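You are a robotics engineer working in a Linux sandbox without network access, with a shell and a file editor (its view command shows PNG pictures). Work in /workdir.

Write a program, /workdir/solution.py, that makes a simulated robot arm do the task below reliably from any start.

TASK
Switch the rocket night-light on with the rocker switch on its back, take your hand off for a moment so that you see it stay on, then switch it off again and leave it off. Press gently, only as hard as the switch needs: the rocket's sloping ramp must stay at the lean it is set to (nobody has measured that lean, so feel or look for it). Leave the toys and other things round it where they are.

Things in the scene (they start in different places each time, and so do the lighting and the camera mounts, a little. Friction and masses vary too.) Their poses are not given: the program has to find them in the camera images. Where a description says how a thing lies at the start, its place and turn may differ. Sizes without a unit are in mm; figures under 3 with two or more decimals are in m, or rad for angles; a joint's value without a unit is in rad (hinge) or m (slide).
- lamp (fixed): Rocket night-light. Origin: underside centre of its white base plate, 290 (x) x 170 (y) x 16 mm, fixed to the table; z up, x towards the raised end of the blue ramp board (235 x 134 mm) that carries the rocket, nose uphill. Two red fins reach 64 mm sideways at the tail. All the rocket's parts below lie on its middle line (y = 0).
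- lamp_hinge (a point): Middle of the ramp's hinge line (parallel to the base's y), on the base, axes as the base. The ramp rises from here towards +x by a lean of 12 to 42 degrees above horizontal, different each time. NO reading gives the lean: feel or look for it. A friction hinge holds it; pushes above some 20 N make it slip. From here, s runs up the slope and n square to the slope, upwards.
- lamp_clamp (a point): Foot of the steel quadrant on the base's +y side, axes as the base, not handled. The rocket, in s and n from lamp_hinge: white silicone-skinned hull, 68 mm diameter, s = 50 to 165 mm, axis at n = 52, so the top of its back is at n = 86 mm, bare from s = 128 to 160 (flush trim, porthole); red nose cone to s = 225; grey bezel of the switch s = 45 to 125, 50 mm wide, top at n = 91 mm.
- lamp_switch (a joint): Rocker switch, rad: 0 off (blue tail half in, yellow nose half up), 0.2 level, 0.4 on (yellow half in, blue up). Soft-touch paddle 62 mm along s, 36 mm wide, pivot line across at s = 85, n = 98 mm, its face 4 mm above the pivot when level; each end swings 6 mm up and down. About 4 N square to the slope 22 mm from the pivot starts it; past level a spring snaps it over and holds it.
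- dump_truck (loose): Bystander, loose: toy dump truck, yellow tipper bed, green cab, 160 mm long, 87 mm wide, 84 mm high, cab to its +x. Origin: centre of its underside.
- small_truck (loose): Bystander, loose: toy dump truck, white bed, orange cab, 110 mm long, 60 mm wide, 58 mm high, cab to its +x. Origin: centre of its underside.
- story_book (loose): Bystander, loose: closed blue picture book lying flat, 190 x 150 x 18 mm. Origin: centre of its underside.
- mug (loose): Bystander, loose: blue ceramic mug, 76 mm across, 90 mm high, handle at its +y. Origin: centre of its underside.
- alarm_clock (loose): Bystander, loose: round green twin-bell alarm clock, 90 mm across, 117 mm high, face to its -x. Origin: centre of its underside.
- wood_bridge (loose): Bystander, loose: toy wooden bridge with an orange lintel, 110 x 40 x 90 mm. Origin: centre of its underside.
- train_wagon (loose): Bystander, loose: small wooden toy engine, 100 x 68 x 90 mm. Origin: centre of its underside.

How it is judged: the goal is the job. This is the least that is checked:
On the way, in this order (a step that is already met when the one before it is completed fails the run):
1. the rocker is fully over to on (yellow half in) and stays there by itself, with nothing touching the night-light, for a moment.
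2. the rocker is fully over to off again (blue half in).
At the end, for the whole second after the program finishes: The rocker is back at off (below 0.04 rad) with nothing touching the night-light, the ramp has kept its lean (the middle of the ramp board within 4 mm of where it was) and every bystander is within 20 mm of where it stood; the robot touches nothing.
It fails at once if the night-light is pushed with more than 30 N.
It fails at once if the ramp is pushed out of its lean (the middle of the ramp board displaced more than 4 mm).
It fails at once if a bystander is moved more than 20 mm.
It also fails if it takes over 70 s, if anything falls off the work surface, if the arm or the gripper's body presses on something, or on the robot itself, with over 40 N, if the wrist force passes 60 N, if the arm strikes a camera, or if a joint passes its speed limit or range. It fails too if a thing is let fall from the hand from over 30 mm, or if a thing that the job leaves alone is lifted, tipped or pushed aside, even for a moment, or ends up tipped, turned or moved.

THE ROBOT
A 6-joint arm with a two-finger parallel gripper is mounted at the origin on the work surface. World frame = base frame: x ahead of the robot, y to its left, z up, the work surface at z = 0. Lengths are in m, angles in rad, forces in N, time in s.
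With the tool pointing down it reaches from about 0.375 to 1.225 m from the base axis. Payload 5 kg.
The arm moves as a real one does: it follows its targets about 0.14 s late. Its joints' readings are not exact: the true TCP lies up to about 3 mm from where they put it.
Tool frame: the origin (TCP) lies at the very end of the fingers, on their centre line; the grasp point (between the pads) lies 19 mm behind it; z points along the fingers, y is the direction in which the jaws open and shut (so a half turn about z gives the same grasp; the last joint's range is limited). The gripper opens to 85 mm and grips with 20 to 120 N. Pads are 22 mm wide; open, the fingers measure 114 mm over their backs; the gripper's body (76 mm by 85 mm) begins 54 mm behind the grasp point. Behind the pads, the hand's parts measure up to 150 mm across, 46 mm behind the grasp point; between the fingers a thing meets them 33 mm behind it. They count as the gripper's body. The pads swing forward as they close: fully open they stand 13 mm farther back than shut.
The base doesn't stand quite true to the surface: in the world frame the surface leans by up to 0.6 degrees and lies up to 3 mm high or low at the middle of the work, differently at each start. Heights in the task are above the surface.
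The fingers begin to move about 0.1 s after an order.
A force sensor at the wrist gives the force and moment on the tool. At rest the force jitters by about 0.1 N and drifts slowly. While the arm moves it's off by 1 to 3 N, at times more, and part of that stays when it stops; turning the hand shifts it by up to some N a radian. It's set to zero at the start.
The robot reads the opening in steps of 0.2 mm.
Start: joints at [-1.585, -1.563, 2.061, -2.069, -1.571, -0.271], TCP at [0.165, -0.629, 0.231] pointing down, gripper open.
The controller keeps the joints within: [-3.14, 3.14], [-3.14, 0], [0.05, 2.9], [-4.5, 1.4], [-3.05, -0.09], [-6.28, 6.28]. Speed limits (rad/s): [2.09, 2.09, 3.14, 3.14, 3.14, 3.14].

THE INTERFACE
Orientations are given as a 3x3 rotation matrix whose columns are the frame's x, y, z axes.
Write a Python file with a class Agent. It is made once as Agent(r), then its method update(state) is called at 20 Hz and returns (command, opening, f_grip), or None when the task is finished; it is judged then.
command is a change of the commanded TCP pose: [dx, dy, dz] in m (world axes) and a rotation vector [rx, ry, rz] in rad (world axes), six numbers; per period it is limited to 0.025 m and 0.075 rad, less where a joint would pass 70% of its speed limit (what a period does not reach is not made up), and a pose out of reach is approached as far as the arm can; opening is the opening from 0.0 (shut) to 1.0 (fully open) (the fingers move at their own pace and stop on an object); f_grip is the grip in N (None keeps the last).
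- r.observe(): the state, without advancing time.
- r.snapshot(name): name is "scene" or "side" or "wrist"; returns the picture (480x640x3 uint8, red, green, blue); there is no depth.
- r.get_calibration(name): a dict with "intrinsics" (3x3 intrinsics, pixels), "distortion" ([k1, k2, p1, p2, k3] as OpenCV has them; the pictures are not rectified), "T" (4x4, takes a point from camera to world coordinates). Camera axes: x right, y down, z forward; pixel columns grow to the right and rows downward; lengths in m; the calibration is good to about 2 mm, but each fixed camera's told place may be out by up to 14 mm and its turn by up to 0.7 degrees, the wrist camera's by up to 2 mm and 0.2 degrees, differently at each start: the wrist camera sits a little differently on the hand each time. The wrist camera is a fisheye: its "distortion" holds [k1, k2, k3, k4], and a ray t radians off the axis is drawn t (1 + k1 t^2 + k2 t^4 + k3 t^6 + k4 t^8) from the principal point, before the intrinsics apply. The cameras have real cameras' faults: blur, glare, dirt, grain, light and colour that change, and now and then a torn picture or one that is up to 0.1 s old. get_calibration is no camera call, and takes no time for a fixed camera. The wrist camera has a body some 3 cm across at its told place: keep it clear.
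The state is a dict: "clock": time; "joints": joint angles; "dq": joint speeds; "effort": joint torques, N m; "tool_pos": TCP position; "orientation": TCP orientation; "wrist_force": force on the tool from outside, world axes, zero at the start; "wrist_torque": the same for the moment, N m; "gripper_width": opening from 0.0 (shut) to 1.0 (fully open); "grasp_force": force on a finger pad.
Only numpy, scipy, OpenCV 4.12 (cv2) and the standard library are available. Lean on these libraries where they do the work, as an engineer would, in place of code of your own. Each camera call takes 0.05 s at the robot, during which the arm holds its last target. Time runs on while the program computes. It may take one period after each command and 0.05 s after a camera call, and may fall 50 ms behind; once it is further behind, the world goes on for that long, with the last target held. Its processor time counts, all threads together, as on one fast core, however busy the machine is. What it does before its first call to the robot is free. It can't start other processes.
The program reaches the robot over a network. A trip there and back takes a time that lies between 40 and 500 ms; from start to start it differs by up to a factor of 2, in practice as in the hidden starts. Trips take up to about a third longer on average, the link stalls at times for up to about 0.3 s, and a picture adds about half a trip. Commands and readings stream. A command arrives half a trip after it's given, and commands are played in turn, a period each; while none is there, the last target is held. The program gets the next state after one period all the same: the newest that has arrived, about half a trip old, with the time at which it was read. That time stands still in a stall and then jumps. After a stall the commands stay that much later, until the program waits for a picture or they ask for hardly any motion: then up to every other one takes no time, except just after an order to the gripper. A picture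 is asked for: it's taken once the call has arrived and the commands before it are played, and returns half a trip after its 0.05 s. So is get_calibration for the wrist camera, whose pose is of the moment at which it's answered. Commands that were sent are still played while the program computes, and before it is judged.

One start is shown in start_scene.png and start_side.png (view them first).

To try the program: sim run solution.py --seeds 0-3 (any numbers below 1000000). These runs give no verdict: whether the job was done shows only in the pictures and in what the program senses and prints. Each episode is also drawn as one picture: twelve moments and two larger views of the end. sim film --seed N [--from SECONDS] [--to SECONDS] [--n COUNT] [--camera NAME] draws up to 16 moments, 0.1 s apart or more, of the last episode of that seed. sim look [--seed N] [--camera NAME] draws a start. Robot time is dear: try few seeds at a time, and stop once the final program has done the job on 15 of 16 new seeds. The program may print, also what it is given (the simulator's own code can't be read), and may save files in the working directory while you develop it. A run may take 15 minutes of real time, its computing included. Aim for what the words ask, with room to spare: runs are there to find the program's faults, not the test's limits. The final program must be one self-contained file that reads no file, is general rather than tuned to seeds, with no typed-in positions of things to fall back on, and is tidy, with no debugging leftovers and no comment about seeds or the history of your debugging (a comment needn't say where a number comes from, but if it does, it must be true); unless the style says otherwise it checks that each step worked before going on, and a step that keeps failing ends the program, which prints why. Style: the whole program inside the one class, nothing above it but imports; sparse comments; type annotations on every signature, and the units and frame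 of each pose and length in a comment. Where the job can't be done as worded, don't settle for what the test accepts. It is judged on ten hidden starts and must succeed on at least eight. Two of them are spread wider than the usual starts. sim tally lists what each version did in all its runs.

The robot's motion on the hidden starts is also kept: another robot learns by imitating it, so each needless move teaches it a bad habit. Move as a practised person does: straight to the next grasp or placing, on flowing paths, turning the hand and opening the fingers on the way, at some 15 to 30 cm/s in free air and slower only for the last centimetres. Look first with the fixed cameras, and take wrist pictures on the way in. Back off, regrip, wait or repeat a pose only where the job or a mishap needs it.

View /workdir/start_scene.png

View /workdir/start_side.png

```bash
cd /workdir; ls -la; sim --help; sim run --help; sim look --help; sim film --help; python3 -V; nproc
```

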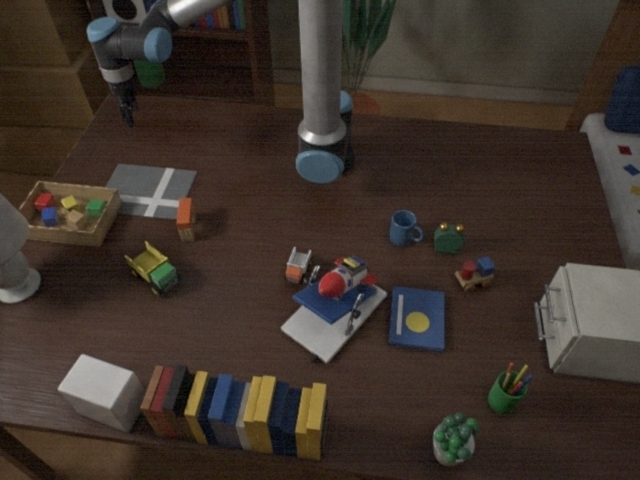

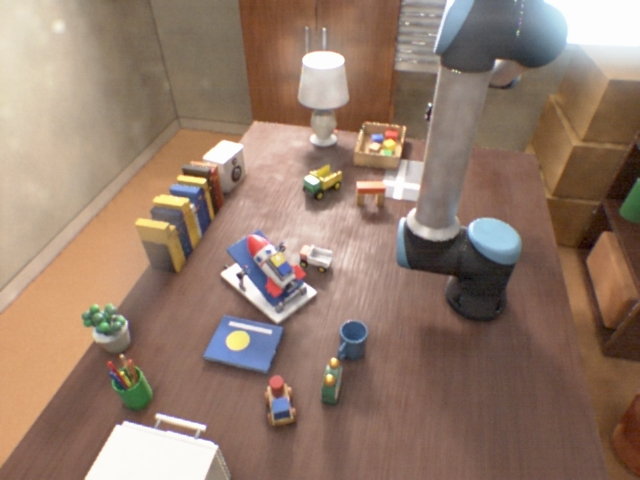

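```text
total 784
drwxr-xr-x  3 agent agent   4096 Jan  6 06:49 .
drwxr-xr-x 23 root  root    4096 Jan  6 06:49 ..
drwxr-xr-x  2 agent agent   4096 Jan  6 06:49 pics
-rw-r--r--  1 agent agent 403851 Jan  1  1970 start_scene.png
-rw-r--r--  1 agent agent 383254 Jan  1  1970 start_side.png
usage: sim [-h] {run,look,film,tally} ...

positional arguments:
  {run,look,film,tally}

options:
  -h, --help            show this help message and exit
usage: sim run [-h] [--seeds SEEDS] [--film] program

positional arguments:
  program

options:
  -h, --help     show this help message and exit
  --seeds SEEDS
  --film
usage: sim look [-h] [--seed SEED] [--camera CAMERA]

options:
  -h, --help       show this help message and exit
  --seed SEED
  --camera CAMERA
usage: sim film [-h] [--seed SEED] [--from START] [--to STOP] [--n N]
                [--camera CAMERA]

options:
  -h, --help       show this help message and exit
  --seed SEED
  --from START
  --to STOP
  --n N
  --camera CAMERA
Python 3.13.15
4
```

```bash
cd /workdir; for s in 1 2 3; do sim look --seed $s; done; sim look --seed 1 --camera wrist; ls -la pics; python3 -c "import cv2,scipy,numpy;print(cv2.__version__,scipy.__version__,numpy.__version__)"; pip list 2>/dev/null
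```

```text
picture: /workdir/pics/look_1.png
picture: /workdir/pics/look_2.png
picture: /workdir/pics/look_3.png
picture: /workdir/pics/look_4.png
total 1320
drwxr-xr-x 2 agent agent   4096 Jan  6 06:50 .
drwxr-xr-x 3 agent agent   4096 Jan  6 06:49 ..
-rw-r--r-- 1 agent agent 324139 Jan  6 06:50 look_1.png
-rw-r--r-- 1 agent agent 339184 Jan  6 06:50 look_2.png
-rw-r--r-- 1 agent agent 341360 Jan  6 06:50 look_3.png
-rw-r--r-- 1 agent agent 330540 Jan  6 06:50 look_4.png
4.12.0 1.16.1 2.3.5
```

View /workdir/pics/look_1.png

View /workdir/pics/look_2.png

View /workdir/pics/look_3.png

View /workdir/pics/look_4.png

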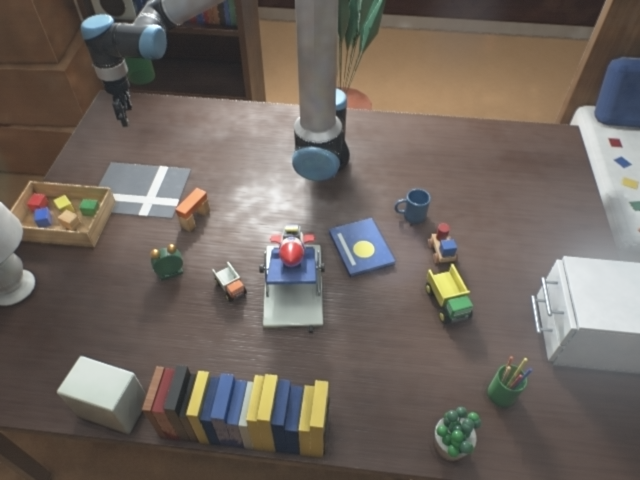

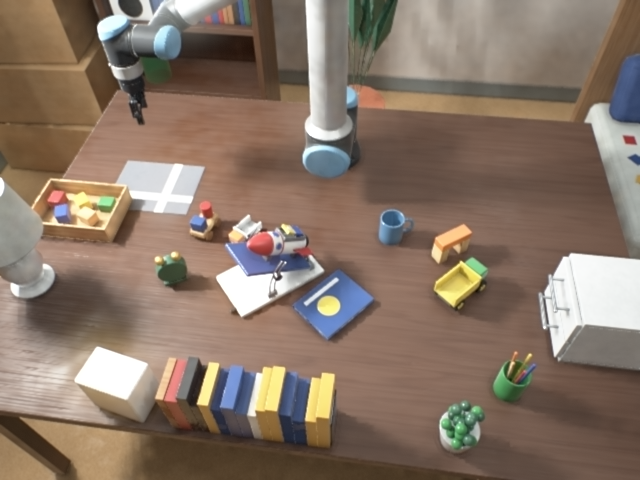

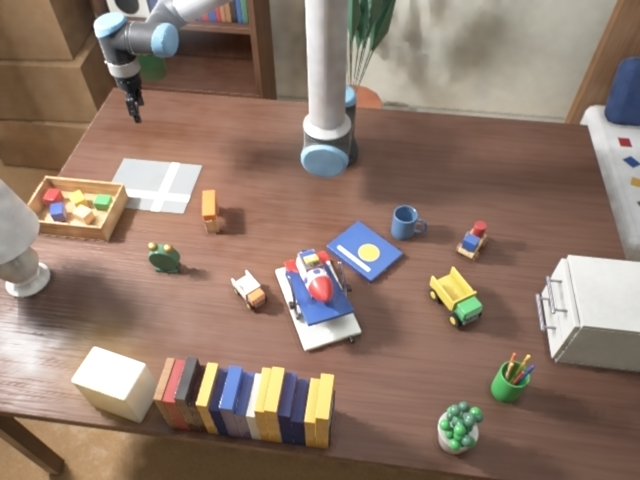

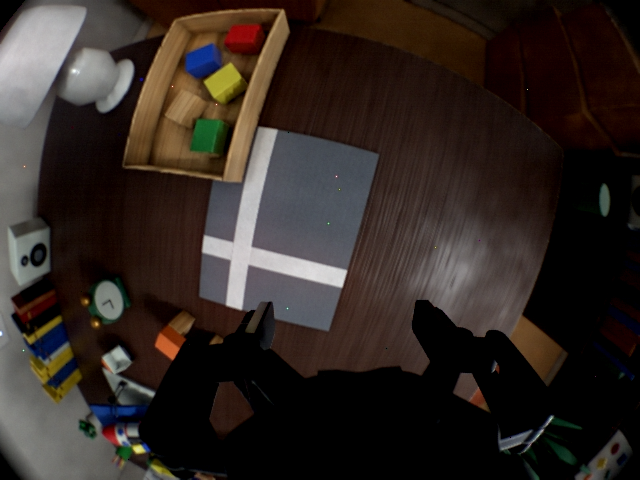

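```bash
cd /workdir; mkdir -p data; cat > grab.py <<'E'
import numpy as np, pickle, os, time
class Agent:
    def __init__(s, r):
        s.r=r; d={'st':r.observe()}
        for c in ('scene','side','wrist'):
            d[c]=r.snapshot(c); d[c+'_cal']=r.get_calibration(c); print(c, r.observe()['clock'])
        n=len([f for f in os.listdir('/workdir/data') if f.startswith('g')])
        pickle.dump(d,open(f'/workdir/data/g{n}.pkl','wb'))
        np.set_printoptions(precision=4,suppress=True)
        if n<2:
            print(d['st']); [print(c,d[c+'_cal']) for c in ('scene','side','wrist')]
    def update(s, st): return None
E
sim run grab.py --seeds 0-1; ls data pics; sim tally
```

```text
seed 0: ran (1.69 s)
  peaks (forces smoothed over 0.04 s; joint_speed as a share of its limit): {'wrist_N': 0.03, 'joint_speed': 0.0}
  printed:
    scene 0.1
    side 0.2167
    wrist 0.375
    {'clock': 0.0, 'joints': array([-1.585 , -1.5633,  2.0612, -2.0688, -1.5708, -0.271 ]), 'dq': array([ 0.0002, -0.0004, -0.001 ,  0.0002, -0.0017, -0.    ]), 'effort': array([ -0.1357, -41.7667, -41.5201,  -4.1576,  -0.0051,   0.015 ]), 'tool_pos': array([ 0.1651, -0.6287,  0.2313]), 'orientation': array([[ 0.254 , -0.9672, -0.    ],
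           [-0.9672, -0.254 , -0.0001],
           [ 0.0001,  0.    , -1.    ]]), 'wrist_force': array([0., 0., 0.]), 'wrist_torque': array([-0.    , -0.0006,  0.0004]), 'grasp_force': 0.0, 'gripper_width': 0.9995316159250586}
    scene {'intrinsics': array([[534.53,   0.  , 319.5 ],
           [  0.  , 534.53, 239.5 ],
           [  0.  ,   0.  ,   1.  ]]), 'distortion': array([0., 0., 0., 0., 0.]), 'T': array([[-0.1378,  0.7661, -0.6278,  1.4983],
           [ 0.9903,  0.1176, -0.0739,  0.1569],
           [ 0.0173, -0.6319, -0.7749,  1.371 ],
           [ 0.    ,  0.    ,  0.    ,  1.    ]])}
    side {'intrinsics': array([[435.75,   0.  , 321.75],
           [  0.  , 434.58, 248.39],
           [  0.  ,   0.  ,   1.  ]]), 'distortion': array([-0.0518,  0.0537,  0.0002,  0.0013, -0.0175]), 'T': array([[-0.9628, -0.1992,  0.1827,  0.252 ],
           [-0.2697,  0.6623, -0.699 ,  0.9896],
           [ 0.0182, -0.7223, -0.6914,  1.0674],
           [ 0.    ,  0.    ,  0.    ,  1.    ]])}
    wrist {'intrinsics': array([[247.696,   0.   , 322.44 ],
           [  0.   , 247.84 , 260.308],
           [  0.   ,   0.   ,   1.   ]]), 'distortion': array([-0.0238,  0.0027, -0.0012, -0.0003]), 'T': array([[-0.9675, -0.2429, -0.0704,  0.1964],
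           [-0.2529,  0.93  ,  0.2668, -0.6932],
           [ 0.0007,  0.2759, -0.9612,  0.3748],
           [ 0.    ,  0.    ,  0.    ,  1.    ]])}
seed 1: ran (1.77 s, 0.09 s of it while the program computed)
  peaks (forces smoothed over 0.04 s; joint_speed as a share of its limit): {'wrist_N': 0.03, 'joint_speed': 0.0}
  printed:
    scene 0.1833
    side 0.3
    wrist 0.45
    {'clock': 0.0, 'joints': array([-1.585 , -1.5633,  2.0612, -2.0688, -1.5708, -0.271 ]), 'dq': array([-0.0002,  0.0001, -0.0003, -0.0002,  0.0003,  0.0007]), 'effort': array([  0.4218, -42.2764, -41.3609,  -4.1388,   0.0528,   0.0349]), 'tool_pos': array([ 0.1651, -0.6287,  0.2313]), 'orientation': array([[ 0.254 , -0.9672, -0.    ],
           [-0.9672, -0.254 , -0.0001],
           [ 0.0001,  0.    , -1.    ]]), 'wrist_force': array([0., 0., 0.]), 'wrist_torque': array([0.0074, 0.0049, 0.0028]), 'grasp_force': 0.0, 'gripper_width': 0.9995316159250586}
    scene {'intrinsics': array([[534.53,   0.  , 319.5 ],
           [  0.  , 534.53, 239.5 ],
           [  0.  ,   0.  ,   1.  ]]), 'distortion': array([0., 0., 0., 0., 0.]), 'T': array([[-0.1147,  0.7598, -0.64  ,  1.5156],
           [ 0.9934,  0.0935, -0.067 ,  0.1439],
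           [ 0.009 , -0.6434, -0.7655,  1.3147],
           [ 0.    ,  0.    ,  0.    ,  1.    ]])}
    side {'intrinsics': array([[435.75,   0.  , 321.75],
           [  0.  , 434.58, 248.39],
           [  0.  ,   0.  ,   1.  ]]), 'distortion': array([-0.0518,  0.0537,  0.0002,  0.0013, -0.0175]), 'T': array([[-0.9719, -0.1591,  0.1737,  0.2602],
           [-0.2355,  0.6697, -0.7043,  1.0099],
           [-0.0043, -0.7254, -0.6884,  1.0771],
           [ 0.    ,  0.    ,  0.    ,  1.    ]])}
    wrist {'intrinsics': array([[247.696,   0.   , 322.44 ],
           [  0.   , 247.84 , 260.308],
           [  0.   ,   0.   ,   1.   ]]), 'distortion': array([-0.0238,  0.0027, -0.0012, -0.0003]), 'T': array([[-0.9675, -0.2429, -0.0704,  0.1964],
           [-0.2529,  0.93  ,  0.2668, -0.6932],
           [ 0.0007,  0.2759, -0.9612,  0.3748],
           [ 0.    ,  0.    ,  0.    ,  1.    ]])}
2 run
data:
g0.pkl
g1.pkl

pics:
look_1.png
look_2.png
look_3.png
look_4.png
version 1, grab.py: 2 runs, on seeds 0-1; peak wrist force 0 N, highest fall 0 mm, largest shift of a thing to be left alone 0 mm
The program as it stands hasn't run.
```

```bash
cd /workdir; mkdir -p looks; time (for s in $(seq 0 23); do for c in scene side; do p=$(sim look --seed $s --camera $c | awk '{print $2}'); mv $p looks/${c}_$s.png; done; done); sim tally
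cat > mont.py <<'E'
import cv2,numpy as np
for c,(x0,y0) in (('scene',(200,190)),('side',(160,170))):
    t=[cv2.resize(cv2.imread(f'looks/{c}_{s}.png')[y0:y0+190,x0:x0+240],None,fx=1.35,fy=1.35,interpolation=cv2.INTER_CUBIC) for s in range(24)]
    cv2.imwrite(f'pics/m_{c}.png',np.vstack([np.hstack(t[i:i+6]) for i in range(0,24,6)]))
E
python3 mont.py
```

View /workdir/pics/m_scene.png

View /workdir/pics/m_side.png

```text
version 1, grab.py: 2 runs, on seeds 0-1; peak wrist force 0 N, highest fall 0 mm, largest shift of a thing to be left alone 0 mm
The program as it stands hasn't run.

real	5m39.835s
user	0m2.200s
sys	0m1.024s
```

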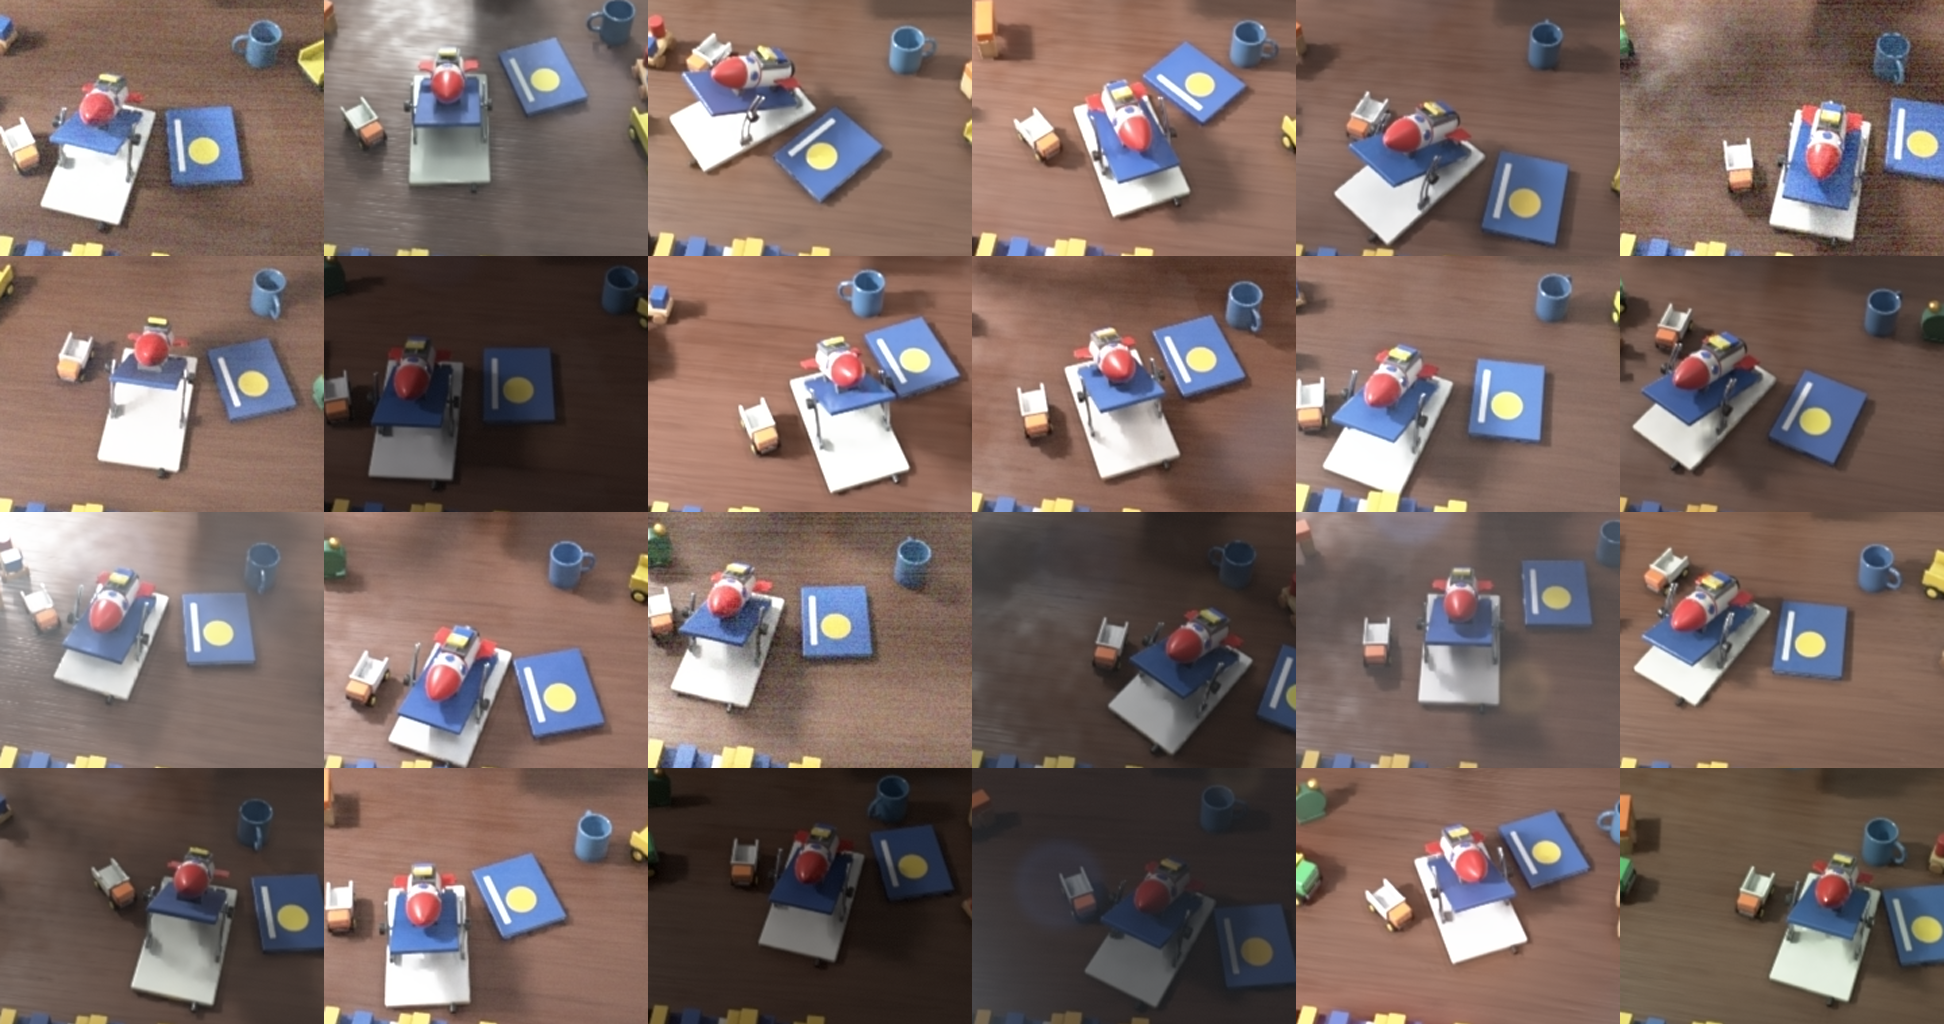

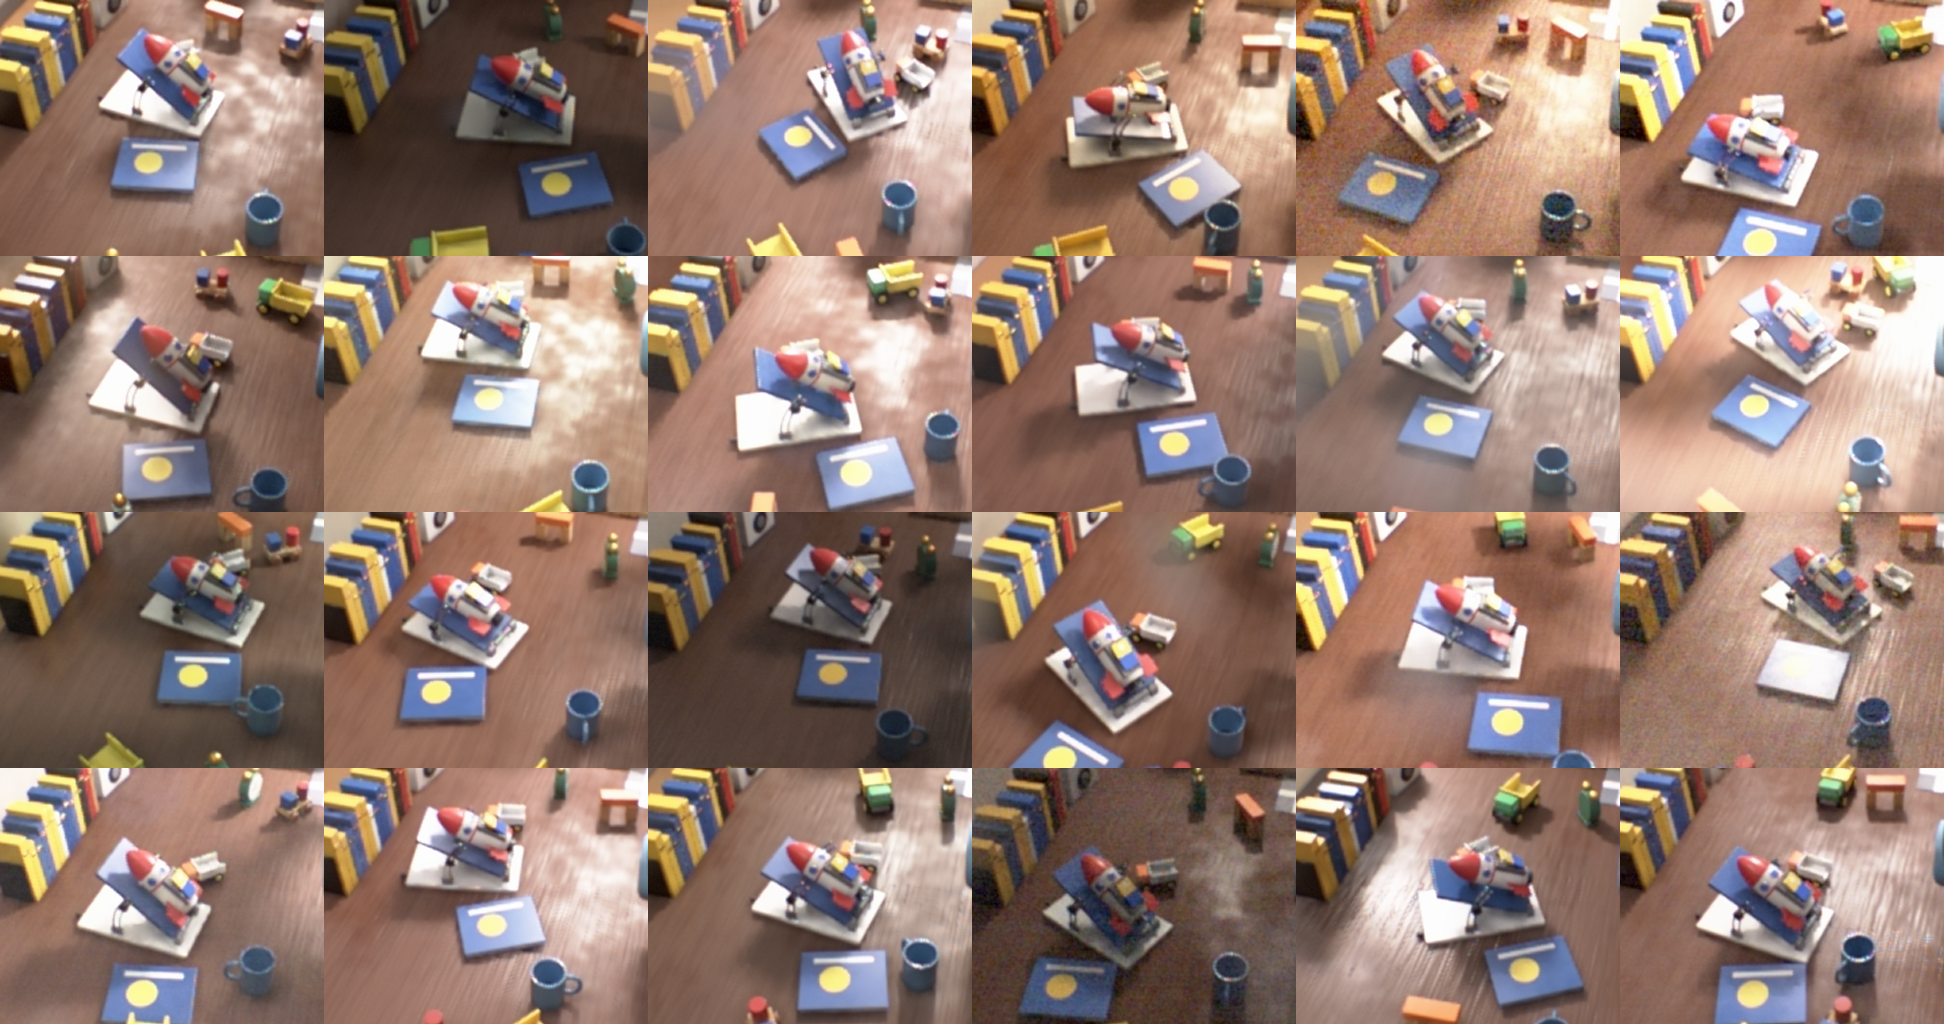

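```bash
cd /workdir; cat > z.py <<'E'
import cv2,numpy as np,pickle
d=pickle.load(open('data/g0.pkl','rb'))
a=cv2.resize(d['scene'][230:370,210:350,::-1],None,fx=6,fy=6,interpolation=cv2.INTER_CUBIC)
b=cv2.resize(d['side'][160:300,210:350,::-1],None,fx=6,fy=6,interpolation=cv2.INTER_CUBIC)
cv2.imwrite('pics/z.png',np.hstack([a,b]))
E
python3 z.py
```

View /workdir/pics/z.png

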